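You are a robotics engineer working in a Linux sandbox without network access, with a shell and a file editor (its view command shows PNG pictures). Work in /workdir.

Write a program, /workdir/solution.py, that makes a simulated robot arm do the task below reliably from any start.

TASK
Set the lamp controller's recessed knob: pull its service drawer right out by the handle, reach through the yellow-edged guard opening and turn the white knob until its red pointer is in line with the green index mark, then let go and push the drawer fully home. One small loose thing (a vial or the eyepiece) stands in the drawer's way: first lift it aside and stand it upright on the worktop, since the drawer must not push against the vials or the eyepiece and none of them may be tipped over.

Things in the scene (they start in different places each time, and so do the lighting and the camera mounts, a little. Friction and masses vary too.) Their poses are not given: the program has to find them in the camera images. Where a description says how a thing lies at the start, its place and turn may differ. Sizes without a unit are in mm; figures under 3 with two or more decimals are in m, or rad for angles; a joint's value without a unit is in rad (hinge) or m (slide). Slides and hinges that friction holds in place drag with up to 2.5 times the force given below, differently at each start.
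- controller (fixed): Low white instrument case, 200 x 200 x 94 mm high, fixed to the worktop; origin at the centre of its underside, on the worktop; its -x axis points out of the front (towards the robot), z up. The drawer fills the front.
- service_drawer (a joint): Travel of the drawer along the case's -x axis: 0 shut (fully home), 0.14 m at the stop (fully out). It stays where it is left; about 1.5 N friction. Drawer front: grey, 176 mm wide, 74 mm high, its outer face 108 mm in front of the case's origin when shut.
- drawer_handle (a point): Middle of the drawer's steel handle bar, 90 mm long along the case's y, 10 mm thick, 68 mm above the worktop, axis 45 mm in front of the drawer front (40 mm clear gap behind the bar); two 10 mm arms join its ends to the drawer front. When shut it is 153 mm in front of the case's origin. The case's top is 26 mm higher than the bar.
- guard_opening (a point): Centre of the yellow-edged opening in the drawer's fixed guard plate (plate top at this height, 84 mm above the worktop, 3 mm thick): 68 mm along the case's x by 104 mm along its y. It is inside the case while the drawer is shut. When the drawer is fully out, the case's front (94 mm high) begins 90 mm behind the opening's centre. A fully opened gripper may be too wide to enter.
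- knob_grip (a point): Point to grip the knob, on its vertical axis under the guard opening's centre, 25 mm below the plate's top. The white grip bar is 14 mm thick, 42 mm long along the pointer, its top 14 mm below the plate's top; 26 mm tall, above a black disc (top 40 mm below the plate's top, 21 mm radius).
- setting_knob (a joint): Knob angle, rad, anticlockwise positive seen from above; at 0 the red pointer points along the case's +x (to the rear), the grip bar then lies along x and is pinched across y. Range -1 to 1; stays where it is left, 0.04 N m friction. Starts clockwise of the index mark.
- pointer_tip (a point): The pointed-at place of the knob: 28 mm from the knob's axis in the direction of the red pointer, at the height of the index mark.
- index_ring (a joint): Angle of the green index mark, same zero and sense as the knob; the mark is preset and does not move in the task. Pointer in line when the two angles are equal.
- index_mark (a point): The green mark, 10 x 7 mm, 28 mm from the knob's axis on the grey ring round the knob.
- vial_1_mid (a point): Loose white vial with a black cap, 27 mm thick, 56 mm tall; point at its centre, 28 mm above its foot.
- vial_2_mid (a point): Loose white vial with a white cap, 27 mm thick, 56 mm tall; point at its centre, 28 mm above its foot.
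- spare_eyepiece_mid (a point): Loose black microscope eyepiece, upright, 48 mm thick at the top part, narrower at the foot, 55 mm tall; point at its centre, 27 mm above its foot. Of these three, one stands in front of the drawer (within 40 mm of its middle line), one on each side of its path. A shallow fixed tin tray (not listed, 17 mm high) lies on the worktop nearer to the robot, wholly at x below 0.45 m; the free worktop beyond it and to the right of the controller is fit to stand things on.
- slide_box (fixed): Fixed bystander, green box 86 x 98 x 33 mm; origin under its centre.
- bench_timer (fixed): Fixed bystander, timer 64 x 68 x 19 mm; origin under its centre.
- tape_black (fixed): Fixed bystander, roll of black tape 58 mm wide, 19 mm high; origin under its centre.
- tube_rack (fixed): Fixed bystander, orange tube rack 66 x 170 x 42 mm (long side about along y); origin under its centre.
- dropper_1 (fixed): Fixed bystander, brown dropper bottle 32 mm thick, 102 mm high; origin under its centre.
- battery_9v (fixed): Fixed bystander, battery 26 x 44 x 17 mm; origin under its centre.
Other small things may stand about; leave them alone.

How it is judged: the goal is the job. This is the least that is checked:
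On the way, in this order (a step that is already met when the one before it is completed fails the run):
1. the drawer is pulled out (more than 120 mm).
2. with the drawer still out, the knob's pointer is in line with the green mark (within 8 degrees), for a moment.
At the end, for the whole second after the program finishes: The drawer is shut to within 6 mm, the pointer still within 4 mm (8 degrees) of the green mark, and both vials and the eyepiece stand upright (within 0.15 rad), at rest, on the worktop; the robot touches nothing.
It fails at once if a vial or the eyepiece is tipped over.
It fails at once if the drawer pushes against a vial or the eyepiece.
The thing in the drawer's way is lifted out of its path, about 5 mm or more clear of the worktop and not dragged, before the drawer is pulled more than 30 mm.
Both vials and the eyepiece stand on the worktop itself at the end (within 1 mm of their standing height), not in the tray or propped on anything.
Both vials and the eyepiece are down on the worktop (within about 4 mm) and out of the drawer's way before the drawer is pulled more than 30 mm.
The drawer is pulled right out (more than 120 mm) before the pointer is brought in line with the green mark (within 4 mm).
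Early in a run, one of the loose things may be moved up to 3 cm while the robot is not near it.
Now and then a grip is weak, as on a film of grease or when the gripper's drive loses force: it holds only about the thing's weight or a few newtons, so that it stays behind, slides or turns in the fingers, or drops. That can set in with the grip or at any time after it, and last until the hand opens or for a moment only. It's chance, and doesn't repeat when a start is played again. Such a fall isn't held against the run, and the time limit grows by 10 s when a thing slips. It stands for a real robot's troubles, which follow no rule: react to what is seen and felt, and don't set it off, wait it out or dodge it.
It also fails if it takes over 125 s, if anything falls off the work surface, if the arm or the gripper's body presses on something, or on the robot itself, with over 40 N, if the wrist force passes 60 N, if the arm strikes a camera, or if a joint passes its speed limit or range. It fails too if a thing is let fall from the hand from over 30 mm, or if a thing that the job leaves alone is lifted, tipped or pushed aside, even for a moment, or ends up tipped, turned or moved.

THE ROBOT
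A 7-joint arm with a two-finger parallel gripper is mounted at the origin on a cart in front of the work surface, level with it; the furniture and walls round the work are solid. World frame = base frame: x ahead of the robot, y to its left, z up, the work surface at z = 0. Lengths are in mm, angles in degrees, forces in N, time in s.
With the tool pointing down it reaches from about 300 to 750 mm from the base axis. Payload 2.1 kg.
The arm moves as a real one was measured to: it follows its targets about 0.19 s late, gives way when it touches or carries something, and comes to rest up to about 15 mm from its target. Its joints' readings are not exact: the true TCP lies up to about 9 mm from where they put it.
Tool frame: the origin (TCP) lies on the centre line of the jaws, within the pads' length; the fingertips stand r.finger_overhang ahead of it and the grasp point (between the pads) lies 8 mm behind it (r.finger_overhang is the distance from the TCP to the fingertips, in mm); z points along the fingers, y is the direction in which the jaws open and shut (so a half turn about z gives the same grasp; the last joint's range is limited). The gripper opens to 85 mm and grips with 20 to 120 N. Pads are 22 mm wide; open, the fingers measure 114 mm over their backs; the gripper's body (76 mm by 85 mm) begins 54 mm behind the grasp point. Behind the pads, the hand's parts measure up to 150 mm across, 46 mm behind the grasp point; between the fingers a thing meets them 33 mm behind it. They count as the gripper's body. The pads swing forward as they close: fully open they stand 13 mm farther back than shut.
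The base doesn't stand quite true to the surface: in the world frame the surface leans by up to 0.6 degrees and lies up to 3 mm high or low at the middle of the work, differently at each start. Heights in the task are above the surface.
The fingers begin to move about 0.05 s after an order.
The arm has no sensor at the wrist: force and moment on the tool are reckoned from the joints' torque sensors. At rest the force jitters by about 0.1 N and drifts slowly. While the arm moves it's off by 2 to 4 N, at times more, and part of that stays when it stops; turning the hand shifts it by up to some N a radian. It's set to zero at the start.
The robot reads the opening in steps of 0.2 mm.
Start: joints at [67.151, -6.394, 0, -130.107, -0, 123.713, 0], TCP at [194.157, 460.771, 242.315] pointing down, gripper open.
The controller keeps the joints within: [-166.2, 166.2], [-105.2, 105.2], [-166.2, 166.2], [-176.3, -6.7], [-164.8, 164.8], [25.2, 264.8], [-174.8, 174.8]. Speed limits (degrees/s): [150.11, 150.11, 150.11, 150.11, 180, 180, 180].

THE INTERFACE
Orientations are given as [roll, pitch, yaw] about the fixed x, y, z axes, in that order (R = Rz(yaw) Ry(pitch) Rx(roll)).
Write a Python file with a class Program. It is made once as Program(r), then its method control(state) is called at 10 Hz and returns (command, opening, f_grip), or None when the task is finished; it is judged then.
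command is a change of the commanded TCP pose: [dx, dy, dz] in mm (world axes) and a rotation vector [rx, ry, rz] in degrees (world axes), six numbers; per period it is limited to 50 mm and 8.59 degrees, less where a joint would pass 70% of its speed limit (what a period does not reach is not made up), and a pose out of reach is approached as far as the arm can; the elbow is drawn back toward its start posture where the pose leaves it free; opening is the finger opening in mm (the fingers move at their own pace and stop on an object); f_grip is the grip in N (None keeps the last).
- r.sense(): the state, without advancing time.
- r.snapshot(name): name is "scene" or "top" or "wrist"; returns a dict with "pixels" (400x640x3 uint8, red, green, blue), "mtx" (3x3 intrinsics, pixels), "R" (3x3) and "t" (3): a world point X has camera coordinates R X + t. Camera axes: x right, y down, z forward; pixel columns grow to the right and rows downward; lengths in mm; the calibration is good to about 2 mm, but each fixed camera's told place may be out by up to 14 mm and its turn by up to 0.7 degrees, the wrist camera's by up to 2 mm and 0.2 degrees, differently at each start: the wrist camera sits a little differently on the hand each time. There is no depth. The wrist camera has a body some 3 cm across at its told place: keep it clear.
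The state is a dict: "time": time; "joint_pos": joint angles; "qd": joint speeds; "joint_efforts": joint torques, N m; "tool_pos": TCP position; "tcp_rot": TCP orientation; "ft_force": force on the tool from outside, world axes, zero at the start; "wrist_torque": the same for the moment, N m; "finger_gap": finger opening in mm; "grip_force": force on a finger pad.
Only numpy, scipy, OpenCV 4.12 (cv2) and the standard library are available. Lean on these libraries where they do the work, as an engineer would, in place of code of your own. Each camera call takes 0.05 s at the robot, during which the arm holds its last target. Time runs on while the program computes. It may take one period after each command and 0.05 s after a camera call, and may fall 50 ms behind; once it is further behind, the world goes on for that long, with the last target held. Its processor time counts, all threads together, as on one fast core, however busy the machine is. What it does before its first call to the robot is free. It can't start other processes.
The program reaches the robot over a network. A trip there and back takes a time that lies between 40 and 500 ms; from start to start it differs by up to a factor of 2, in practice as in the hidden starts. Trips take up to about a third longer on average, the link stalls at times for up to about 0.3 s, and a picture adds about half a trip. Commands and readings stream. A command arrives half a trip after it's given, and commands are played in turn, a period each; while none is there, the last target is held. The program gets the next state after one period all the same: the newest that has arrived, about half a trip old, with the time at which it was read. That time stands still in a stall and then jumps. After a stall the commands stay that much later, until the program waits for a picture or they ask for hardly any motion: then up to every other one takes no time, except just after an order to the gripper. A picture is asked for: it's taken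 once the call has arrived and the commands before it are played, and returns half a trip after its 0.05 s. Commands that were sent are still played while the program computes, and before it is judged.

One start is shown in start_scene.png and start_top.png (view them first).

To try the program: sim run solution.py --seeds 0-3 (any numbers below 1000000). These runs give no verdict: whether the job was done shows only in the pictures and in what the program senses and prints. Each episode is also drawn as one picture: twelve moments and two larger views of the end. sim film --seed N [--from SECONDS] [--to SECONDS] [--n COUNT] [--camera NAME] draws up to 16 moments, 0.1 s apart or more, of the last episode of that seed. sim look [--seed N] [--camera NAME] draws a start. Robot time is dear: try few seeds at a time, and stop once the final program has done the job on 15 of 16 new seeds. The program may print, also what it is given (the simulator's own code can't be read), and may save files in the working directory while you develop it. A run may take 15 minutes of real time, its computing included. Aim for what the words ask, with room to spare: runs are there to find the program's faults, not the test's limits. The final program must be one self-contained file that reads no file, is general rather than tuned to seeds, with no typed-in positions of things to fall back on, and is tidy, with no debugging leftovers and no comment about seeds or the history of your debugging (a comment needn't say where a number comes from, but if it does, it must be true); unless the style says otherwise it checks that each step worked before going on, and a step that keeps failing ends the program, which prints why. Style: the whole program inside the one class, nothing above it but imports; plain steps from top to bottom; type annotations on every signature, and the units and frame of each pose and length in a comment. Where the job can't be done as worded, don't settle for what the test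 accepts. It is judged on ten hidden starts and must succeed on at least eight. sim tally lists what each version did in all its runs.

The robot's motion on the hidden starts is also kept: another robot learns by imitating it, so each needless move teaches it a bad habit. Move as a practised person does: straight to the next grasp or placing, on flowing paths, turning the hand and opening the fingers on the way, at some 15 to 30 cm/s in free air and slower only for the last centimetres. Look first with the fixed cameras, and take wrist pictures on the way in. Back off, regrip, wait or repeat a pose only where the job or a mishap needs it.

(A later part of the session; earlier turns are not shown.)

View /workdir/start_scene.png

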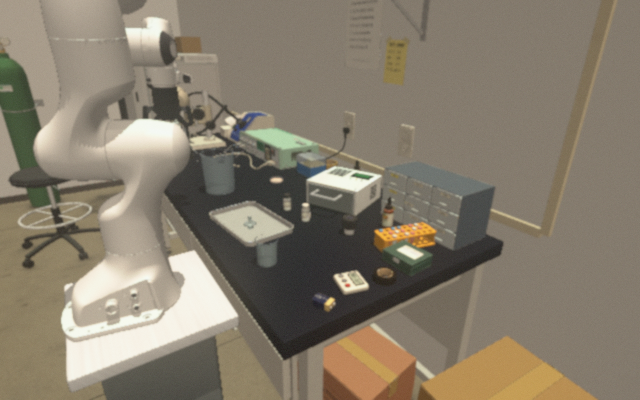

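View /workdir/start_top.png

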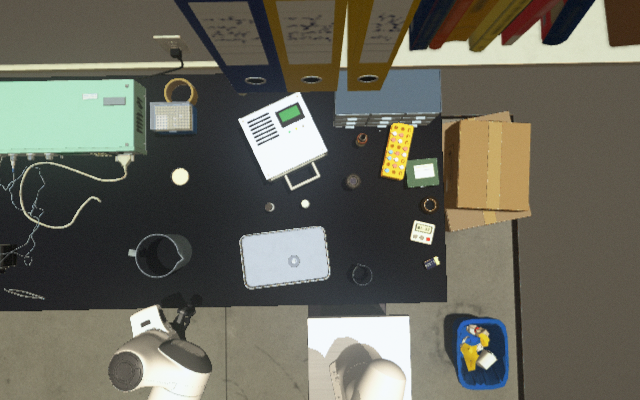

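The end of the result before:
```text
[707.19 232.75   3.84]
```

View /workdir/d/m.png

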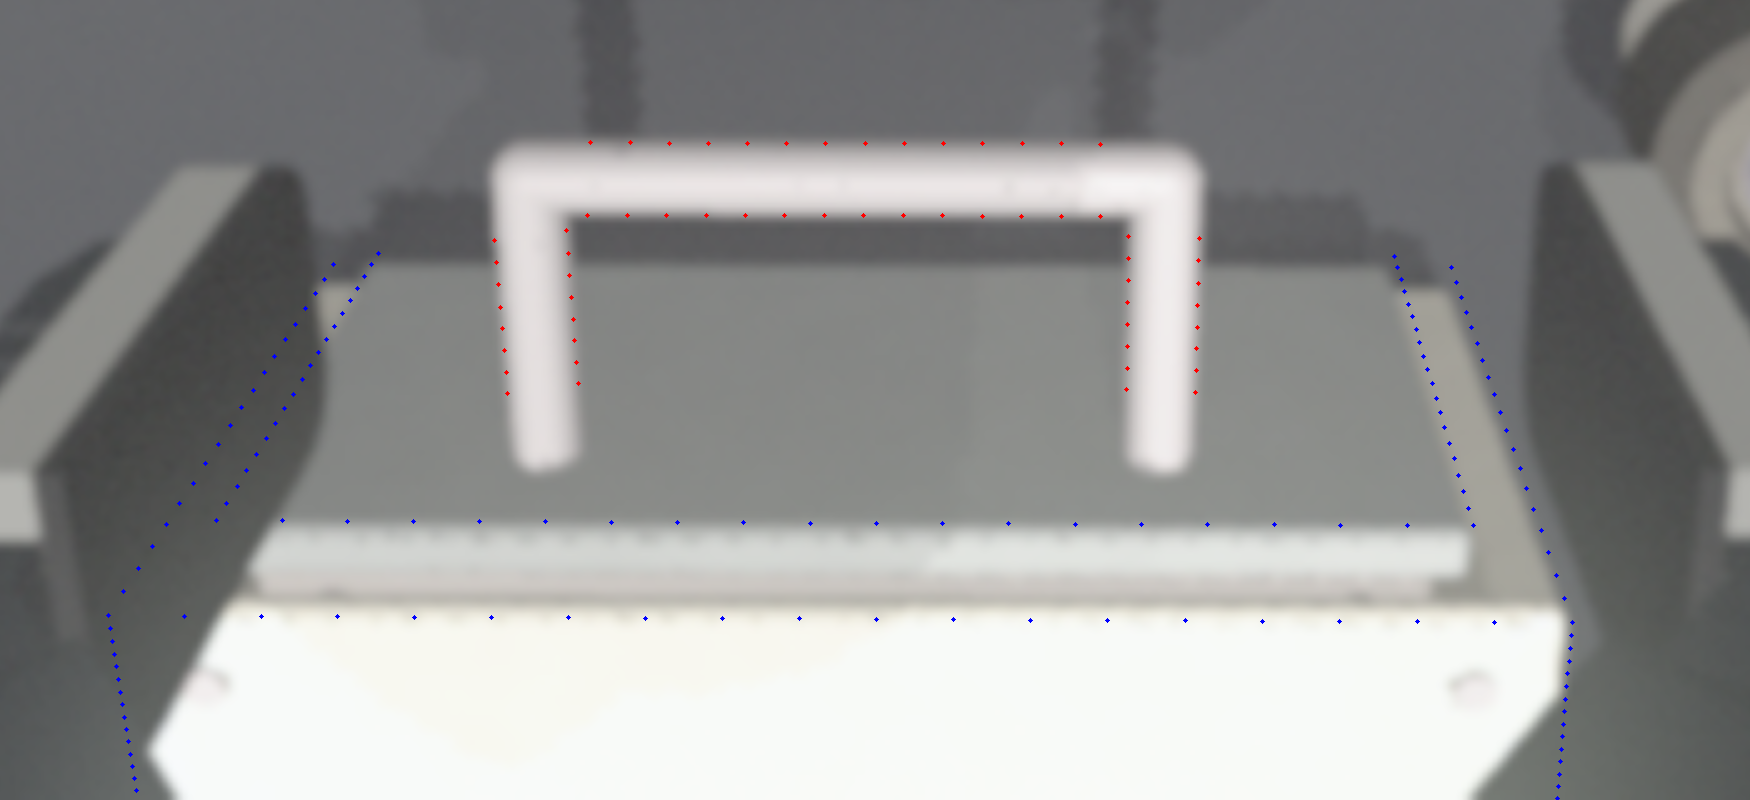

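```bash
cd /workdir; cat > an7.py <<'E'
exec(open('an5.py').read().split("out=[]")[0])
from scipy.optimize import minimize
up=np.array([0,0,1.])
def near(s,ring,c): return ring[ring[:,3:6]@(s['eye']-c)>0]
def vial(s,f,x):
    return np.r_[p.ring(f+x[0]*up,x[1],0),near(s,p.ring(f+x[2]*up,x[1],0),f),near(s,p.ring(f,x[3],1),f),p.rod(s,f+4*up,f+36*up,x[4],6)]
def eyep(s,f,x):
    return np.r_[p.ring(f+x[0]*up,x[1],1),p.ring(f+55*up,x[2],0),p.ring(f+x[3]*up,x[4],0)]
def shot(c): r.c=c; return p.picture('wrist')
V=[(shot(P[i]),p.to_world(P[i+1]['things'][1]['foot'])) for i in (1,2,4,6)]+[(shot(P[i]),p.to_world(P[2]['things'][0]['foot'])) for i in (1,2)]
import glob
Es=[]
for f,z,xy in zip(sorted(glob.glob('d/e_*')),(1.5,1),([491.5,198],[492.5,118.4])):
    pics=pickle.load(open(f,'rb'))[1]; Es+=[(shot(pics[i]),np.r_[xy,z]) for i in (2,3,4,5)]
for m,S,x0 in ((vial,V,[55,10.6,45,13,13.2]),(eyep,Es,[54,11,19.5,49,24])):
    x=np.array(x0,float)
    for it in range(3):
        S=[(s,f+p.search(s,m(s,f,x),5)[0]) for s,f in S]
        G=np.mgrid[-1.2:1.3:.3,-1.2:1.3:.3,0:1].reshape(3,-1).T
        o=minimize(lambda x:-np.mean([p.edge_score(s,m(s,f,x),G,.7).max() for s,f in S]),x,method='Nelder-Mead',options=dict(initial_simplex=x+np.r_[np.zeros((1,5)),np.diag([1.5,.5,1,.6,.5])],maxfev=150)); x=o.x; print(x,o.fun)
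    print(np.array([f for s,f in S]))
E
python3 an7.py
```

```text
[707.19 232.75   3.84]
[54.96 10.8  45.76 11.61 12.83] -2.0754387378692627
[55.07 10.81 46.16 11.45 12.8 ] -2.0761213302612305
[55.47 10.64 46.11 11.36 12.84] -2.0763731002807617
[[505.08 149.3    3.84]
 [503.48 150.1    3.84]
 [499.88 149.7    3.84]
 [494.68 143.7    3.84]
 [563.58  36.51   3.84]
 [561.18  38.51   3.84]]
[53.12 11.83 18.97 49.45 23.77] -1.2937771081924438
[53.59 11.86 18.99 50.17 23.68] -1.297013759613037
[53.6  11.84 18.99 50.21 23.68] -1.296684980392456
[[492.5 197.    1.5]
 [490.9 198.2   1.5]
 [492.1 195.    1.5]
 [491.3 195.8   1.5]
 [494.7 117.8   1. ]
 [493.1 119.4   1. ]
 [495.1 118.6   1. ]
 [494.3 119.8   1. ]]
```

```bash
cd /workdir; python3 - <<'E'
s=open('solution.py').read()
def rep(a,b,new):
    global s
    i=s.index(a); j=s.index(b,i); s=s[:i]+new+s[j:]
s=s.replace('''        square = max(match(yaw) for yaw in rough + np.arange(-4.0, 4.1))[1]
        contrast, yaw, place = max(match(square + quarter) for quarter in (-90.0, 0.0, 90.0))
''','''        x, y = corner[:2] + step * (np.array(place) + 56)
        bearing = np.degrees(np.arctan2(y, x))
        yaw = bearing + (yaw - bearing + 45) % 90 - 45  # the front is the side towards the robot
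        contrast, yaw, place = max(match(fine) for fine in yaw + np.arange(-5.0, 5.1))
''').replace("rough = max(match(yaw) for yaw in np.arange(-42.0, 45.0, 6.0))[1]","_, yaw, place = max(match(rough) for rough in np.arange(-42.0, 45.0, 6.0))")
rep('        if kind == "eyepiece":','    @staticmethod\n    def edge_score','''        if kind == "eyepiece":
            return np.r_[self.ring(foot + 53.7 * up, 11.5, 1), self.ring(foot + 55 * up, 19.0, 0),
                         self.ring(foot + 50 * up, 23.7, 0)]
        arcs = np.r_[self.ring(foot, 11.8, 1), self.ring(foot + 46 * up, 10.7, 0)]  # the foot and the cap's lower rim
        return np.r_[self.ring(foot + 55.5 * up, 10.7, 0), arcs[arcs[:, 3:6] @ (shot["eye"] - foot) > 0],
                     self.rod(shot, foot + 4 * up, foot + 36 * up, 12.9, 6)]

''')
rep('        self.sent = self.goal.copy()','        self.gap, self.grip = 85','''        self.sent = (self.goal[:3], self.attitude(self.goal[3]))  # place and attitude commanded so far
        self.bias = np.zeros(4)  # learnt correction of the goal
        self.trail = np.tile(np.r_[self.goal, self.bias], (9, 1))  # the latest goals and biases, oldest first
        self.headings = self.SAG / self.SLACK  # way each joint last moved, -1 to 1
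''')
s=s.replace('''    HANDLE = np''','''    # The arm, joint by joint: modified Denavit-Hartenberg rows (mm, mm, degrees), how far friction makes a joint
    # rest short of its target, and how far beside the target it rests on average (degrees).
    LINKS = ((0, 333, 0), (0, 0, -90), (0, 316, 90), (82.5, 0, 90), (-82.5, 384, -90), (0, 0, 90), (88, 0, 90))
    SLACK = np.array([0.2, 0.8, 0.01, 0.6, 0.7, 1.0, 0.6])
    SAG = np.array([0.0, 0.45, 0.0, -0.2, -0.35, 0.4, 0.3])

    HANDLE = np''',1)
s=s.replace("self.headings = self.SAG / self.SLACK","self.headings = np.zeros(7)")
rep('    def step(self','    def hold(self','''    @staticmethod
    def attitude(yaw: float) -> Rotation:
        """The tool pointing down with this yaw, world frame, degrees."""
        return Rotation.from_euler("xyz", [180.0, 0.0, yaw], degrees=True)

    def jacobian(self) -> np.ndarray:
        """TCP shift (mm) and turn (degrees) in the world frame per degree of each joint."""
        frame, place, columns = Rotation.identity(), np.zeros(3), []
        for (length, offset, twist), angle in zip(self.LINKS, self.state["joint_pos"]):
            place = place + frame.apply([length, 0, 0])
            frame = frame * Rotation.from_euler("XZ", [twist, angle], degrees=True)
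            axis = frame.apply([0, 0, 1])
            place = place + offset * axis
            columns.append(np.r_[np.radians(np.cross(axis, self.state["tool_pos"] - place)), axis])
        return np.transpose(columns)

    def step(self, goal: np.ndarray, track: bool) -> tuple:
        """The command for one period: the goal, a learnt bias, and a lead that takes up the joints' friction."""
        before = self.goal + self.bias
        passed = self.trail[:5]  # the late reading belongs somewhere along these
        if track and np.linalg.norm(passed[-1, :4] - passed[0, :4]) < 70:
            fine = ndimage.zoom(passed, (8, 1), order=1)
            errors = fine[:, :4] - self.measured()
            nearest = (np.linalg.norm(errors, axis=1) + 0.002 * np.abs(np.arange(len(fine)) - 24)).argmin()
            wanted = fine[nearest, 4:] + np.clip(errors[nearest], -6, 6)
            self.bias = np.clip(self.bias + 0.25 * (wanted - self.bias), -12, 12)
        self.goal = goal
        self.trail = np.r_[self.trail[1:], [np.r_[goal, self.bias]]]
        aim = goal + self.bias
        jacobian, used = self.jacobian(), [0, 1, 3, 4, 5, 6]
        motion = np.linalg.solve(jacobian[:, used], np.insert(aim - before, 3, [0, 0]))
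        self.headings[used] = np.clip(self.headings[used] + motion / 0.15, -1, 1)
        lead = jacobian @ (self.SLACK * self.headings - self.SAG)
        place, attitude = aim[:3] + lead[:3], Rotation.from_rotvec(lead[3:], degrees=True) * self.attitude(aim[3])
        command = np.r_[place - self.sent[0], (attitude * self.sent[1].inv()).as_rotvec(degrees=True)]
        command[3:] *= 8.5 / max(8.5, np.linalg.norm(command[3:]))
        self.sent = (place, Rotation.from_rotvec(command[3:], degrees=True) * self.sent[1])
        return command, self.gap, self.grip

''')
s=s.replace("self.trail = self.trail[3:] + [self.goal] * 3","self.trail = np.tile(self.trail[-1], (len(self.trail), 1))")
s=s.replace("TURN_RATE = 85.0","TURN_RATE = 75.0")
rep('    def foot_height','@@@' if 0 else '        return shifts[scores.argmax(), 2]','''    def foot_height(self, thing: dict) -> Generator:
        """How far above the worktop the foot of the gripped thing is, mm; it may have slid down in the fingers."""
        yield from self.hold(1, track=False)
        shot = self.picture("wrist")
        hand = Rotation.from_euler("xyz", self.state["tcp_rot"], degrees=True)
        foot = self.state["tool_pos"] + hand.apply(thing["held"])
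        shifts = hand.apply([[0, side, slide] for slide in np.arange(-8.0, 30.0) for side in np.arange(-4.0, 4.1)])
        scores = self.edge_score(shot, self.thing_outline(shot, thing["kind"], foot), shifts, 0.9)
        self.dbg = scores.max(), shifts[scores.argmax()]
''')
s=s.replace("        return shifts[scores.argmax(), 2]","        return self.to_case(foot + shifts[scores.argmax()])[2]")
s=s.replace('''        if (yield from self.close_on(width)):
            yield from self.move((self.goal + [0, 0, 22, 0], self.SLOW))''','''        if (yield from self.close_on(width)):
            hand = Rotation.from_euler("xyz", self.state["tcp_rot"], degrees=True)
            thing["held"] = hand.inv().apply(self.to_world(thing["foot"]) - self.state["tool_pos"]) * [1, 0, 1]
            yield from self.move((self.goal + [0, 0, 22, 0], self.SLOW))''')
s=s.replace("TRIES = 4","TRIES = 1").replace("self.TRIES + 2","self.TRIES + 1")
open('solution.py','w').write(s)
E
bash go.sh 4; python3 show.py $(ls -t d/r_*|head -1) 2 60
```

View /workdir/d/w.png

```text
seed 4: ran (21.47 s)
  peaks (forces smoothed over 0.04 s; joint_speed as a share of its limit): {'wrist_N': 11.39, 'joint_speed': 0.51}
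  printed:
      2.9 search locate_handle [ 15.8 -15.6   0. ] 2.45
      2.9 refine [-2.1 -0.1  4. ] 0.7 2.53
      2.9 search locate_thing [-1.2 -0.9  0. ] 2.28
      2.9 search locate_thing [-3.1  0.7  0. ] 2.28
      2.9 search locate_thing [-4.7 -2.5  0. ] 1.55
      4.6 search locate_thing [-2.   1.6  0. ] 2.17
      6.9 closed True 25.668 29.51745082740672 [6.4 0.  3.8] [2.3 0.6 0.3]
      8.3 foot 18.565150667801014 (np.float32(2.2023096), array([-0., -0.,  1.]))
      9.9 foot 24.049842636897253 (np.float32(2.0312574), array([-0.7,  1.9,  4. ]))
     14.8 search locate_handle [-1.4  0.9  0. ] 2.05
     16.9 closed True 7.866 52.564478516578674 [-0.2  2.  -0.4] [  4.9   1.7 -10.7]
    Stopped: the drawer did not come out
    d/r_2191813.pkl travel 129.0
seed 4 drawn, picture: /workdir/pics/film_6_4.png
1 run
2.00 look_in_front/move [-194.4    7.9  205.8    1. ] [-75.7 126.6  19.4  16.5] b [-2.2 -1.  -2.1  0.2] F [1.4 1.4 0.3] 0.01 85.1 0
2.04 look_in_front/move [-190.8    1.4  205.1    0.2] [-75.7 123.7  18.8  16.4] b [-2.2 -1.  -2.1  0.2] F [0.7 1.8 0.1] -0.06 85.1 0
2.23 look_in_front/move [-190.    0.  205.    0.] [-61.2  87.2   8.9  12.1] b [-2.2 -1.  -2.1  0.2] F [ 0.5  3.  -1. ] -0.07 85.1 0
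2.29 clear_the_way/pick/move [-203.8   15.8  198.6   -0.7] [-51.6  74.7   8.4  10.4] b [-2.3 -0.2 -2.1  0.2] F [-0.3  3.   0.2] -0.11 85.1 0
2.98 clear_the_way/pick/move [-204.7   14.1  191.3   -0.7] [ 2.  -0.4  9.3 -0. ] b [-2.4  0.3 -2.   0.2] F [1.7 2.  0.2] -0.04 85.1 0
3.06 clear_the_way/pick/move [-206.3   11.4  179.2   -0.6] [ 3.8  3.1 21.6 -0.1] b [-2.6  0.4 -2.   0.2] F [0.7 1.4 0.4] -0.04 85.1 0
3.17 clear_the_way/pick/move [-208.2    8.1  164.7   -0.5] [ 5.8  6.7 36.3 -0.1] b [-2.8  0.4 -2.   0.1] F [0.7 1.8 0.5] -0.06 85.1 0
3.25 clear_the_way/pick/move [-210.1    4.8  150.2   -0.4] [ 7.8 10.  50.8 -0.2] b [-2.9  0.5 -2.1  0.1] F [0.8 1.7 0.4] -0.05 80.5 0
3.38 clear_the_way/pick/move [-211.9    1.5  135.7   -0.3] [ 8.7 13.4 63.5 -0.3] b [-2.9  0.5 -2.1  0.1] F [2.2 1.7 1.5] -0.01 63.3 0
3.45 clear_the_way/pick/move [-213.8   -1.8  121.2   -0.2] [ 8.  16.5 73.8 -0.4] b [-2.3  0.4 -2.1  0.1] F [2.5 1.5 1.3] 0.01 59.0 0
3.50 clear_the_way/pick/move [-215.7   -4.9  107.2   -0.1] [ 7.9 19.2 83.9 -0.5] b [-1.7  0.3 -2.2  0.1] F [2.5 2.3 0.5] -0.02 59.0 0
3.66 clear_the_way/pick/move [-217.1   -7.5   96.1   -0.1] [ 5.4 18.4 78.2 -0.7] b [-0.7  0.1 -2.3  0.2] F [2.5 3.3 0.6] -0.08 59.0 0
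3.76 clear_the_way/pick/move [-217.9   -8.9   89.9   -0. ] [ 4.2 16.9 71.3 -0.7] b [-0.  -0.  -2.4  0.2] F [1.5 3.7 0.7] -0.14 59.0 0
3.86 clear_the_way/pick/move [-218.1   -9.3   88.     0. ] [ 2.3 13.9 58.6 -0.7] b [ 0.6 -0.1 -2.4  0.3] F [ 1.5  2.3 -0.3] -0.07 59.0 0
3.97 lear_the_way/pick/enter/move [-218.5   -9.    85.8    0. ] [ 0.4  9.9 44.5 -0.6] b [ 1.6  0.4 -0.9  0.3] F [1.3 1.9 0.5] -0.05 59.0 0
4.74 lear_the_way/pick/enter/move [-219.1   -8.5   80.2    0. ] [-2.9 -2.4 -0.5 -0.2] b [2.3 0.7 0.2 0.4] F [1.5 2.4 0.5] -0.07 59.0 0
4.86 lear_the_way/pick/enter/move [-219.8   -8.    72.3    0. ] [-2.2 -2.9  7.4 -0.2] b [2.8 0.9 1.  0.4] F [1.4 2.2 0.6] -0.07 59.0 0
4.92 lear_the_way/pick/enter/move [-220.1   -7.7   64.2    0. ] [-1.9 -3.1 15.4 -0.2] b [3.3 1.  1.7 0.4] F [1.7 2.3 0.6] -0.05 59.0 0
5.05 lear_the_way/pick/enter/move [-220.1   -7.7   57.2    0. ] [-1.5 -3.  22.6 -0.2] b [3.4 1.1 2.2 0.4] F [1.5 2.4 0.3] -0.08 59.0 0
5.12 lear_the_way/pick/enter/move [-220.1   -7.7   50.2    0. ] [-0.5 -2.5 29.8 -0.1] b [3.5 1.2 2.8 0.4] F [ 1.   2.3 -0.3] -0.10 59.0 0
5.20 lear_the_way/pick/enter/move [-220.1   -7.7   43.2    0. ] [ 0.2 -1.3 36.8 -0. ] b [3.4 1.2 2.2 0.4] F [1.6 1.9 0.3] -0.05 59.0 0
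5.34 lear_the_way/pick/enter/move [-220.1   -7.7   36.3    0. ] [ 0.1  1.5 40.9  0.2] b [3.3 0.6 1.8 0.3] F [1.4 1.6 0.6] -0.03 59.0 0
5.43 lear_the_way/pick/enter/move [-220.1   -7.7   30.5    0. ] [-0.6  2.7 41.8  0.4] b [ 3.4 -0.1  1.6  0.3] F [1.6 3.  1.2] -0.09 59.0 0
5.54 lear_the_way/pick/enter/move [-220.1   -7.7   27.1    0. ] [-1.2  3.2 37.5  0.5] b [ 3.7 -0.6  1.6  0.2] F [1.1 1.8 0.4] -0.05 59.0 0
5.65 lear_the_way/pick/enter/move [-220.1   -7.7   26.     0. ] [-1.5  3.1 30.4  0.5] b [ 4.  -1.   1.8  0.1] F [ 0.9  1.7 -0.1] -0.06 59.0 0
5.75 lear_the_way/pick/enter/hold [-220.1   -7.7   26.     0. ] [-1.8  2.8 23.3  0.4] b [ 4.3 -1.1  2.1  0.1] F [1.1 2.7 0.4] -0.11 59.0 0
5.85 lear_the_way/pick/enter/hold [-220.1   -7.7   26.     0. ] [-2.   2.6 16.5  0.4] b [ 4.6 -1.2  2.2  0.1] F [1.7 1.5 0.8] -0.01 59.0 0
5.96 lear_the_way/pick/enter/hold [-220.1   -7.7   26.     0. ] [-2.4  1.9  9.1  0.2] b [ 4.9 -1.2  2.1  0.1] F [0.9 1.8 0.4] -0.06 59.0 0
6.05 lear_the_way/pick/enter/hold [-220.1   -7.7   26.     0. ] [-2.7  0.9  3.7  0.1] b [ 5.2 -1.2  2.   0.1] F [ 2.3  2.4 -0.5] -0.04 59.0 0
6.13 lear_the_way/pick/enter/hold [-220.1   -7.7   26.     0. ] [-2.5 -0.   0.5  0. ] b [ 5.5 -1.1  1.9  0.1] F [ 1.2  2.  -0.6] -0.07 59.0 0
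6.26 /pick/close_on/close_on/hold [-220.1   -7.7   26.     0. ] [-1.6 -1.  -0.7 -0.1] b [ 5.5 -1.1  1.9  0.1] F [1.3 1.8 0.9] -0.04 59.0 0
6.34 /pick/close_on/close_on/hold [-220.1   -7.7   26.     0. ] [ 0.1 -1.3  0.3 -0.1] b [ 5.5 -1.1  1.9  0.1] F [0.5 0.8 0.7] -0.02 59.0 0
6.44 /pick/close_on/close_on/hold [-220.1   -7.7   26.     0. ] [ 2.6 -1.3  1.7 -0.2] b [ 5.5 -1.1  1.9  0.1] F [0.3 1.7 0.3] -0.08 59.0 0
6.55 /pick/close_on/close_on/hold [-220.1   -7.7   26.     0. ] [ 4.9 -1.1  3.  -0.2] b [ 5.5 -1.1  1.9  0.1] F [0.7 1.9 0.5] -0.07 59.0 0
6.65 /pick/close_on/close_on/hold [-220.1   -7.7   26.     0. ] [ 5.9 -0.8  3.5 -0.2] b [ 5.5 -1.1  1.9  0.1] F [0.7 1.1 0.5] -0.04 57.5 0
6.72 /pick/close_on/close_on/hold [-220.1   -7.7   26.     0. ] [ 6.  -0.5  3.5 -0.2] b [ 5.5 -1.1  1.9  0.1] F [1.2 1.  0.1] -0.01 47.0 0
6.84 /pick/close_on/close_on/hold [-220.1   -7.7   26.     0. ] [ 6.  -0.1  3.5 -0.2] b [ 5.5 -1.1  1.9  0.1] F [1.7 1.1 0.5] -0.00 29.6 0
6.90 clear_the_way/pick/move [-220.1   -7.7   27.2    0. ] [ 6.4  0.   2.6 -0.2] b [ 3.9 -1.1  1.   0.1] F [2.3 0.6 0.3] 0.02 25.7 30
6.97 clear_the_way/pick/move [-220.1   -7.7   30.7    0. ] [ 6.6  0.1 -0.9 -0.2] b [ 2.7 -1.2  0.3  0.2] F [ 1.3  0.5 -0.4] 0.03 25.7 30
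7.15 clear_the_way/pick/move [-220.1   -7.7   36.5    0. ] [ 6.6  0.2 -6.9 -0.3] b [ 1.8 -1.2 -0.2  0.2] F [1.3 0.3 1.6] 0.02 25.7 30
7.23 clear_the_way/pick/move [-220.1   -7.7   42.5    0. ] [  6.7   0.2 -12.9  -0.3] b [ 1.1 -1.3 -0.6  0.3] F [1.6 0.5 1.5] 0.02 25.7 30
7.32 clear_the_way/pick/move [-220.1   -7.7   46.3    0. ] [  6.7   0.2 -16.7  -0.3] b [ 0.6 -1.3 -0.9  0.3] F [1.7 0.4 1.5] 0.03 25.7 30
7.45 clear_the_way/pick/move [-220.1   -7.7   47.8    0. ] [  6.8   0.2 -18.2  -0.4] b [-0.2 -1.3 -1.   0.4] F [1.8 0.7 1.9] 0.01 25.7 30
7.55 clear_the_way/pick/move [-220.1   -7.7   48.     0. ] [  6.8   0.2 -18.3  -0.2] b [-1.  -1.4 -0.7  0.4] F [ 1.8  1.1 -0.2] -0.01 25.7 30
7.61 foot_height/foot_height/hold [-220.1   -7.7   48.     0. ] [  6.8   0.1 -18.1  -0. ] b [-1.  -1.4 -0.7  0.4] F [ 1.8  1.4 -1.3] -0.01 25.7 30
7.72 clear_the_way/put_aside/move [-221.6  -10.3   48.     0. ] [  7.5   2.2 -16.4   0.3] b [-1.6 -0.7 -0.5  0.3] F [ 2.   1.9 -2.2] -0.03 25.7 30
8.37 clear_the_way/put_aside/move [-226.1  -18.2   48.     0. ] [ 7.9  7.8 -1.   0.5] b [-2.  -0.2 -0.3  0.2] F [ 2.5  2.8 -1. ] -0.06 25.7 30
8.47 clear_the_way/put_aside/move [-233.5  -31.2   48.     0. ] [15.1 21.  -1.2  0.5] b [-2.1  0.1 -0.1  0.1] F [ 2.4  2.8 -1.1] -0.06 25.7 30
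8.57 clear_the_way/put_aside/move [-242.5  -46.8   48.     0. ] [23.9 36.7 -1.2  0.5] b [-2.3  0.4  0.1  0. ] F [ 2.5  2.7 -1. ] -0.04 25.7 30
8.66 clear_the_way/put_aside/move [-251.4  -62.4   48.     0. ] [32.9 52.1 -1.2  0.5] b [-2.4  0.6  0.2 -0. ] F [ 2.5  2.4 -1. ] -0.03 25.7 30
8.75 clear_the_way/put_aside/move [-260.3  -78.1   48.     0. ] [41.9 66.8 -0.8  0.5] b [-2.8  0.6  0.2 -0.1] F [ 1.6  2.4 -1.5] -0.05 25.7 30
8.86 clear_the_way/put_aside/move [-269.3  -93.7   48.     0. ] [50.2 78.8  0.3  0.4] b [-3.5  0.9 -0.  -0.1] F [ 1.4  2.5 -0.9] -0.05 25.7 30
8.97 clear_the_way/put_aside/move [-277.9 -108.9   48.     0. ] [55.  84.6  1.5  0.3] b [-4.5  1.3 -0.5 -0.1] F [ 2.1  3.4 -0.8] -0.07 25.7 30
9.07 clear_the_way/put_aside/move [-284.8 -121.    48.     0. ] [55.8 84.7  1.8  0.2] b [-5.1  2.  -0.8 -0.1] F [ 2.2  2.8 -0.5] -0.05 25.7 30
9.15 clear_the_way/put_aside/move [-288.8 -127.9   48.     0. ] [52.6 78.1  1.8  0.1] b [-5.7  2.3 -1.1 -0.1] F [2.4 3.4 0.5] -0.07 25.7 30
9.26 clear_the_way/put_aside/move [-290. -130.   48.    0.] [43.5 61.4  2.   0. ] b [-6.2  2.6 -1.2 -0.1] F [ 1.   2.  -1.3] -0.09 25.7 30
9.34 foot_height/foot_height/hold [-290. -130.   48.    0.] [35.7 48.1  2.1 -0. ] b [-6.2  2.6 -1.2 -0.1] F [1.3 1.9 0.1] -0.07 25.7 30
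9.44 _way/put_aside/set_down/move [-290.  -130.    47.2    0. ] [26.2 33.3  2.9  0. ] b [-6.2  2.6 -1.2 -0.1] F [2.1 1.8 1.1] -0.03 25.7 30
10.03 _way/put_aside/set_down/move [-290. -130.   45.    0.] [-0.4 -0.8  4.9  0. ] b [-6.2  2.6 -1.2 -0.1] F [ 2.1  1.9 -0.4] -0.01 25.7 30
10.12 _way/put_aside/set_down/move [-290.  -130.    41.2    0. ] [-0.4 -0.8  8.7  0. ] b [-6.2  2.6 -1.2 -0.1] F [ 2.1  1.9 -0.5] -0.02 25.7 30
10.20 _way/put_aside/set_down/move [-290.  -130.    36.8    0. ] [-0.4 -0.9 13.2  0. ] b [-6.2  2.6 -1.2 -0.1] F [ 2.2  2.1 -0.5] -0.03 25.7 30
10.24 _way/put_aside/set_down/move [-290.  -130.    32.2    0. ] [-0.4 -0.9 17.7  0. ] b [-6.2  2.6 -1.2 -0.1] F [ 2.1  2.1 -0.5] -0.02 25.7 30
10.34 _way/put_aside/set_down/move [-290.  -130.    27.8    0. ] [-1.  -0.7 21.8  0. ] b [-6.2  2.6 -1.2 -0.1] F [1.9 1.7 0.1] -0.04 25.7 30
10.53 _way/put_aside/set_down/move [-290. -130.   24.    0.] [-7.2  1.3 20.9  0. ] b [-6.2  2.6 -1.2 -0.1] F [1.3 2.6 0.1] -0.08 25.7 30
10.62 _way/put_aside/set_down/move [-290.  -130.    21.7    0. ] [-9.3  2.1 19.3  0.1] b [-6.2  2.6 -1.2 -0.1] F [ 1.5  2.5 -0. ] -0.06 25.7 30
10.69 _way/put_aside/set_down/move [-290. -130.   21.    0.] [-9.7  2.4 16.9  0.1] b [-6.2  2.6 -1.2 -0.1] F [ 1.3  2.3 -0. ] -0.08 25.7 30
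10.79 _way/put_aside/set_down/move [-290. -130.   21.    0.] [-9.6  2.6 12.6  0.1] b [-6.2  2.6 -1.2 -0.1] F [ 1.   1.8 -0.6] -0.06 25.7 30
10.90 _way/put_aside/set_down/hold [-290. -130.   21.    0.] [-9.3  2.8  8.8  0.2] b [-6.2  2.6 -1.2 -0.1] F [-3.   4.2 19.1] -0.11 25.7 31
11.00 _way/put_aside/set_down/hold [-290. -130.   21.    0.] [-7.5  2.6  9.   0.2] b [-6.2  2.6 -1.2 -0.1] F [0.9 2.5 2.9] -0.08 25.7 30
11.12 _way/put_aside/set_down/hold [-290. -130.   21.    0.] [-6.3  2.5  9.   0.2] b [-6.2  2.6 -1.2 -0.1] F [-0.3  2.5  6.7] -0.08 25.7 30
11.21 _way/put_aside/set_down/hold [-290. -130.   21.    0.] [-5.8  2.5  9.   0.2] b [-6.2  2.6 -1.2 -0.1] F [-0.3  2.5  7.3] -0.08 25.7 30
11.32 _way/put_aside/set_down/hold [-290. -130.   21.    0.] [-5.5  2.4  9.   0.2] b [-6.2  2.6 -1.2 -0.1] F [-0.6  2.8  7.1] -0.11 25.7 30
11.43 _way/put_aside/set_down/hold [-290. -130.   21.    0.] [-5.4  2.4  9.   0.2] b [-6.2  2.6 -1.2 -0.1] F [-0.6  3.   7.3] -0.12 25.7 30
11.53 _way/put_aside/set_down/hold [-290. -130.   21.    0.] [-5.3  2.4  9.   0.2] b [-6.2  2.6 -1.2 -0.1] F [-0.5  2.9  7. ] -0.11 25.7 30
11.60 _way/put_aside/set_down/hold [-290. -130.   21.    0.] [-5.3  2.4  9.   0.2] b [-6.2  2.6 -1.2 -0.1] F [-0.5  2.8  7. ] -0.12 25.7 30
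11.71 e_way/put_aside/release/hold [-290. -130.   21.    0.] [-5.2  2.4  9.   0.1] b [-6.2  2.6 -1.2 -0.1] F [-0.1  2.7  6.9] -0.10 25.7 30
11.79 e_way/put_aside/release/hold [-290. -130.   21.    0.] [-5.2  2.4  9.   0.1] b [-6.2  2.6 -1.2 -0.1] F [-0.   2.7  6.9] -0.09 25.7 30
11.89 e_way/put_aside/release/hold [-290. -130.   21.    0.] [-5.1  2.4  9.   0.1] b [-6.2  2.6 -1.2 -0.1] F [0.1 2.6 7. ] -0.08 25.7 30
12.00 pull_drawer/move [-290.  -130.    25.3    0. ] [-5.1  2.4  4.7  0.1] b [-4.9  1.8 -0.9 -0.1] F [0.1 2.5 6.8] -0.09 25.7 30
12.62 pull_drawer/move [-290.  -130.    38.3    0. ] [ -8.2   4.2 -18.6   0.2] b [-4.   1.2 -0.7 -0.2] F [1.8 2.6 0.9] -0.07 53.0 0
12.71 pull_drawer/move [-289.7 -129.7   59.4   -0.2] [ -8.3   3.9 -39.6   0.4] b [-3.2  0.8 -0.5 -0.2] F [1.7 2.5 1.1] -0.07 53.0 0
12.80 pull_drawer/move [-287.2 -127.4   80.6   -1.8] [-10.7   1.5 -60.8   2. ] b [-2.7  0.5 -0.4 -0.2] F [1.6 2.2 0.9] -0.06 53.0 0
12.90 pull_drawer/move [-280.9 -121.4   94.5   -5.9] [-16.3  -4.7 -74.3   6.1] b [-2.2  0.2 -0.4 -0.2] F [0.8 2.6 0.3] -0.07 53.0 0
13.03 pull_drawer/move [-271.1 -112.1  101.6  -12.4] [-19.3 -16.1 -76.7  12.6] b [-2.8  0.2 -0.6 -0.2] F [ 0.9  2.  -1. ] -0.07 53.0 0
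13.12 pull_drawer/move [-259.7 -101.3  105.6  -19.9] [-27.2 -27.8 -73.4  20. ] b [-4.   0.3 -0.8 -0.2] F [ 1.7  2.3 -0.9] -0.07 53.0 0
13.21 pull_drawer/move [-248.3  -90.4  109.6  -27.4] [-39.3 -38.2 -68.1  27.2] b [-4.6  0.2 -0.6 -0.2] F [ 1.8  2.5 -1.3] -0.07 53.0 0
13.30 pull_drawer/move [-236.9  -79.6  113.6  -34.9] [-51.  -48.  -57.2  34. ] b [-4.7 -0.2 -0.5 -0. ] F [ 1.7  1.8 -0.3] -0.02 53.0 0
13.40 pull_drawer/move [-225.5  -68.8  117.6  -42.4] [-58.1 -58.3 -41.7  39.7] b [-4.7 -0.2 -0.5 -0. ] F [-0.5  2.  -1.4] -0.09 50.5 0
13.48 pull_drawer/move [-214.1  -57.9  121.6  -49.9] [-61.9 -67.2 -29.1  44.2] b [-5.4  0.8 -0.1 -0.1] F [1.  0.9 0.4] -0.04 38.5 0
13.57 pull_drawer/move [-202.6  -47.1  125.6  -57.4] [-64.8 -71.8 -19.5  46.8] b [-5.7  2.3 -1.4 -0.5] F [2.3 1.8 1.5] -0.08 33.9 0
13.65 pull_drawer/move [-191.2  -36.3  129.6  -64.9] [-70.7 -74.3 -18.1  49.5] b [-5.9  2.9 -2.7 -0.8] F [2.2 1.6 0.7] -0.08 33.9 0
13.82 pull_drawer/move [-179.8  -25.4  133.6  -72.4] [-72.8 -62.4 -20.7  45.4] b [-4.5  1.5 -3.  -0.7] F [ 1.9  1.2 -0.4] -0.05 33.9 0
13.92 pull_drawer/move [-168.7  -14.9  137.5  -79.7] [-75.3 -60.8 -23.5  45.4] b [-4.5  1.5 -3.  -0.7] F [ 2.7  1.9 -0.2] -0.12 33.9 0
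14.02 pull_drawer/move [-159.7   -6.4  140.6  -85.6] [-73.8 -58.2 -23.8  43.9] b [-4.5  1.5 -3.  -0.7] F [1.8 2.  1.2] -0.14 33.9 0
14.11 pull_drawer/move [-154.6   -1.5  142.4  -88.9] [-68.9 -53.  -22.   40.2] b [-4.5  1.5 -3.  -0.7] F [ 2.7  2.8 -0.7] -0.20 33.9 0
14.22 pull_drawer/move [-153.    0.  143.  -90.] [-59.7 -42.9 -18.9  34. ] b [-4.5  1.5 -3.  -0.7] F [ 3.2  3.3 -0.9] -0.25 33.9 0
14.31 pull_drawer/enter/move [-151.7   -0.9  140.5  -90. ] [-50.7 -33.6 -13.7  27.5] b [-3.4  0.1 -1.9 -1. ] F [3.1 3.7 0.1] -0.28 33.9 0
14.93 pull_drawer/enter/move [-151.9   -0.7  133.   -90. ] [-7.1  6.   4.7  0.5] b [-2.6 -0.8 -0.8 -1. ] F [4.2 1.9 0.1] -0.27 33.9 0
15.04 pull_drawer/enter/move [-152.3   -0.5  120.5  -90. ] [-6.7  4.2 16.8  0.2] b [-1.8 -1.2  0.  -1. ] F [ 3.9  1.4 -0. ] -0.25 33.9 0
15.14 pull_drawer/enter/move [-152.7   -0.2  106.7  -90. ] [-6.3  3.3 30.6  0. ] b [-1.2 -1.3  0.7 -0.9] F [ 4.2  1.2 -0.1] -0.26 33.9 0
15.24 pull_drawer/enter/move [-152.9   -0.1   95.3  -90. ] [-6.   2.9 42.1 -0.1] b [-0.7 -1.4  1.1 -0.8] F [ 4.1  1.7 -0.6] -0.27 33.9 0
15.32 pull_drawer/enter/move [-153.    -0.    86.6  -90. ] [-5.5  2.1 51.  -0.4] b [-0.  -1.6  1.1 -0.8] F [ 4.2  2.2 -0.2] -0.29 33.9 0
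15.43 pull_drawer/enter/move [-153.     0.    79.4  -90. ] [-5.2  0.5 56.9 -0.5] b [ 0.7 -1.6  0.4 -0.7] F [4.1 2.6 1.9] -0.31 33.9 0
15.53 pull_drawer/enter/move [-153.     0.    73.5  -90. ] [-5.8 -0.2 56.9 -0.6] b [ 1.5 -1.5  0.3 -0.6] F [4.4 1.9 1.4] -0.31 33.9 0
15.65 pull_drawer/enter/move [-153.     0.    69.6  -90. ] [-6.5 -0.5 44.7 -0.6] b [ 2.4 -1.4  0.1 -0.6] F [4.7 2.7 1.6] -0.32 33.9 0
15.74 pull_drawer/enter/move [-153.     0.    68.2  -90. ] [-6.8 -0.8 32.6 -0.6] b [ 3.2 -1.2  0.4 -0.5] F [4.5 3.2 0.5] -0.35 33.9 0
15.82 pull_drawer/enter/move [-153.    0.   68.  -90.] [-6.7 -1.  21.6 -0.6] b [ 4.  -1.   0.5 -0.4] F [3.5 2.2 0.2] -0.25 33.9 0
15.95 pull_drawer/enter/hold [-153.    0.   68.  -90.] [-6.6 -1.3  8.8 -0.6] b [ 4.8 -0.8  1.2 -0.3] F [ 4.5  2.8 -0.7] -0.34 33.9 0
15.98 pull_drawer/enter/hold [-153.    0.   68.  -90.] [-6.6 -1.3  6.4 -0.6] b [ 5.6 -0.7  1.  -0.2] F [ 3.7  3.1 -1.4] -0.31 33.9 0
16.13 pull_drawer/enter/hold [-153.    0.   68.  -90.] [-5.9 -1.5 -0.  -0.6] b [ 6.3 -0.5  1.2 -0.2] F [3.5 2.8 0. ] -0.29 33.9 0
16.22 pull_drawer/enter/hold [-153.    0.   68.  -90.] [-4.5 -1.5 -1.3 -0.6] b [ 6.6 -0.3  1.4 -0.1] F [ 2.7  3.  -0.7] -0.27 33.9 0
16.35 rawer/close_on/close_on/hold [-153.    0.   68.  -90.] [-0.4 -1.1  0.3 -0.6] b [ 6.6 -0.3  1.4 -0.1] F [3.1 2.1 0. ] -0.24 33.9 0
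16.43 rawer/close_on/close_on/hold [-153.    0.   68.  -90.] [ 1.6 -0.7  1.7 -0.5] b [ 6.6 -0.3  1.4 -0.1] F [3.5 2.6 0.9] -0.26 33.9 0
16.47 rawer/close_on/close_on/hold [-153.    0.   68.  -90.] [ 2.2 -0.5  2.1 -0.5] b [ 6.6 -0.3  1.4 -0.1] F [4.3 2.6 1.2] -0.30 33.9 0
16.57 rawer/close_on/close_on/hold [-153.    0.   68.  -90.] [ 2.6  0.2  2.1 -0.5] b [ 6.6 -0.3  1.4 -0.1] F [4.6 3.1 0.4] -0.35 33.9 0
16.74 rawer/close_on/close_on/hold [-153.    0.   68.  -90.] [ 2.2  1.3  0.4 -0.4] b [ 6.6 -0.3  1.4 -0.1] F [4.5 2.5 0.3] -0.31 32.5 0
16.82 rawer/close_on/close_on/hold [-153.    0.   68.  -90.] [ 2.4  1.8 -0.1 -0.3] b [ 6.6 -0.3  1.4 -0.1] F [4.2 2.1 0.3] -0.29 20.7 0
16.93 pull_drawer/move [-155.5    0.    68.   -90. ] [ 2.3  2.  -0.4 -0.3] b [ 6.6 -0.3  1.4 -0.1] F [  4.9   1.7 -10.7] -0.21 7.9 53
17.04 pull_drawer/move [-163.   -0.   68.  -90.] [ 9.9  2.  -0.4 -0.3] b [ 6.6 -0.3  1.4 -0.1] F [1.8 1.9 1.2] -0.20 7.9 54
17.14 pull_drawer/move [-175.5    0.    68.   -90. ] [22.4  2.  -0.4 -0.3] b [ 6.6 -0.3  1.4 -0.1] F [1.6 2.  2.4] -0.20 7.9 54
17.24 pull_drawer/move [-190.5    0.    68.   -90. ] [37.4  2.  -0.4 -0.3] b [ 6.6 -0.3  1.4 -0.1] F [1.6 1.9 2. ] -0.19 7.9 54
17.30 pull_drawer/move [-205.5    0.    68.   -90. ] [52.4  2.  -0.4 -0.3] b [ 6.6 -0.3  1.4 -0.1] F [1.6 1.9 2. ] -0.19 7.9 54
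17.43 pull_drawer/move [-220.5    0.    68.   -90. ] [67.5  2.  -0.3 -0.3] b [ 6.6 -0.3  1.4 -0.1] F [ 1.9  2.  -0.8] -0.20 7.9 54
17.54 pull_drawer/move [-235.5    0.    68.   -90. ] [82.5  2.  -0.3 -0.3] b [ 6.6 -0.3  1.4 -0.1] F [ 2.4  2.4 -1.7] -0.21 7.9 54
17.64 pull_drawer/move [-250.5    0.    68.   -90. ] [97.2  2.  -0.4 -0.3] b [ 6.6 -0.3  1.4 -0.1] F [ 6.7  3.1 -2.7] -0.26 7.9 54
17.73 pull_drawer/move [-264.1    0.    68.   -90. ] [108.2   2.1  -0.4  -0.3] b [ 6.6 -0.3  1.4 -0.1] F [ 8.1  2.8 -2.4] -0.25 7.9 54
17.81 pull_drawer/move [-274.5    0.    68.   -90. ] [112.8   2.2  -0.3  -0.3] b [ 6.6 -0.3  1.4 -0.1] F [ 8.7  3.4 -1.7] -0.31 7.9 54
17.91 pull_drawer/move [-281.6    0.    68.   -90. ] [107.8   2.5  -0.2  -0.3] b [ 6.6 -0.3  1.4 -0.1] F [ 8.   3.3 -3.1] -0.29 7.9 54
18.02 pull_drawer/move [-286.8   -0.    68.   -90. ] [97.1  2.8 -0.1 -0.2] b [ 6.6 -0.3  1.4 -0.1] F [ 7.7  2.6 -2.9] -0.27 7.9 54
18.12 pull_drawer/move [-291.1   -0.    68.   -90. ] [85.7  3.  -0.  -0.2] b [ 6.6 -0.3  1.4 -0.1] F [ 9.4  3.4 -2.1] -0.39 7.9 54
18.24 pull_drawer/move [-293.8   -0.    68.   -90. ] [68.7  3.4  0.1 -0.1] b [ 6.6 -0.3  1.4 -0.1] F [ 7.7  3.5 -3. ] -0.33 7.9 54
18.33 pull_drawer/move [-294.9   -0.    68.   -90. ] [56.1  3.7  0.2 -0.1] b [ 6.6 -0.3  1.4 -0.1] F [ 8.3  3.3 -4.3] -0.36 7.9 54
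18.43 pull_drawer/move [-295.    0.   68.  -90.] [43.1  3.9  0.3 -0.1] b [ 6.6 -0.3  1.4 -0.1] F [ 6.3  4.7 -4. ] -0.35 7.9 54
18.55 pull_drawer/hold [-295.    0.   68.  -90.] [31.3  4.2  0.4 -0. ] b [ 6.6 -0.3  1.4 -0.1] F [ 5.4  4.  -3.5] -0.29 7.9 54
18.64 pull_drawer/hold [-295.    0.   68.  -90.] [24.7  4.3  0.5 -0. ] b [ 6.6 -0.3  1.4 -0.1] F [ 6.2  4.5 -4. ] -0.35 7.9 54
18.73 pull_drawer/hold [-295.    0.   68.  -90.] [20.2  4.4  0.5 -0. ] b [ 6.6 -0.3  1.4 -0.1] F [ 6.3  5.5 -3.8] -0.39 7.9 54
18.85 pull_drawer/hold [-295.    0.   68.  -90.] [15.7  4.5  0.5  0. ] b [ 6.6 -0.3  1.4 -0.1] F [ 6.3  5.1 -3.7] -0.37 7.9 54
18.95 pull_drawer/hold [-295.    0.   68.  -90.] [13.7  4.6  0.6  0. ] b [ 6.6 -0.3  1.4 -0.1] F [ 6.4  4.4 -2.9] -0.34 7.9 54
19.05 pull_drawer/hold [-295.    0.   68.  -90.] [13.   4.6  0.5  0. ] b [ 6.6 -0.3  1.4 -0.1] F [ 6.4  4.2 -2.9] -0.33 7.9 54
19.14 pull_drawer/hold [-295.    0.   68.  -90.] [13.   4.6  0.6  0. ] b [ 6.6 -0.3  1.4 -0.1] F [ 6.3  4.4 -2.7] -0.33 7.9 54
19.22 pull_drawer/hold [-295.    0.   68.  -90.] [13.   4.6  0.6  0. ] b [ 6.6 -0.3  1.4 -0.1] F [ 6.3  4.4 -2.8] -0.34 7.9 54
19.32 pull_drawer/hold [-295.    0.   68.  -90.] [13.   4.6  0.6  0. ] b [ 6.6 -0.3  1.4 -0.1] F [ 6.3  4.4 -2.7] -0.34 7.9 54
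19.40 pull_drawer/hold [-295.    0.   68.  -90.] [13.   4.6  0.5  0. ] b [ 6.6 -0.3  1.4 -0.1] F [ 6.3  4.4 -2.6] -0.34 7.9 54
19.51 pull_drawer/release/hold [-295.    0.   68.  -90.] [13.   4.6  0.6  0. ] b [ 6.6 -0.3  1.4 -0.1] F [ 6.3  4.5 -2.6] -0.34 7.9 54
19.61 pull_drawer/release/hold [-295.    0.   68.  -90.] [13.   4.6  0.5  0. ] b [ 6.6 -0.3  1.4 -0.1] F [ 6.3  4.5 -2.6] -0.34 7.9 54
19.71 pull_drawer/release/hold [-295.    0.   68.  -90.] [13.   4.6  0.5  0. ] b [ 6.6 -0.3  1.4 -0.1] F [ 6.3  4.5 -2.5] -0.35 7.9 54
19.83  [-295.    0.   68.  -90.] [13.   4.6  0.6  0. ] b [ 6.6 -0.3  1.4 -0.1] F [ 6.3  4.5 -2.5] -0.33 7.9 54
```

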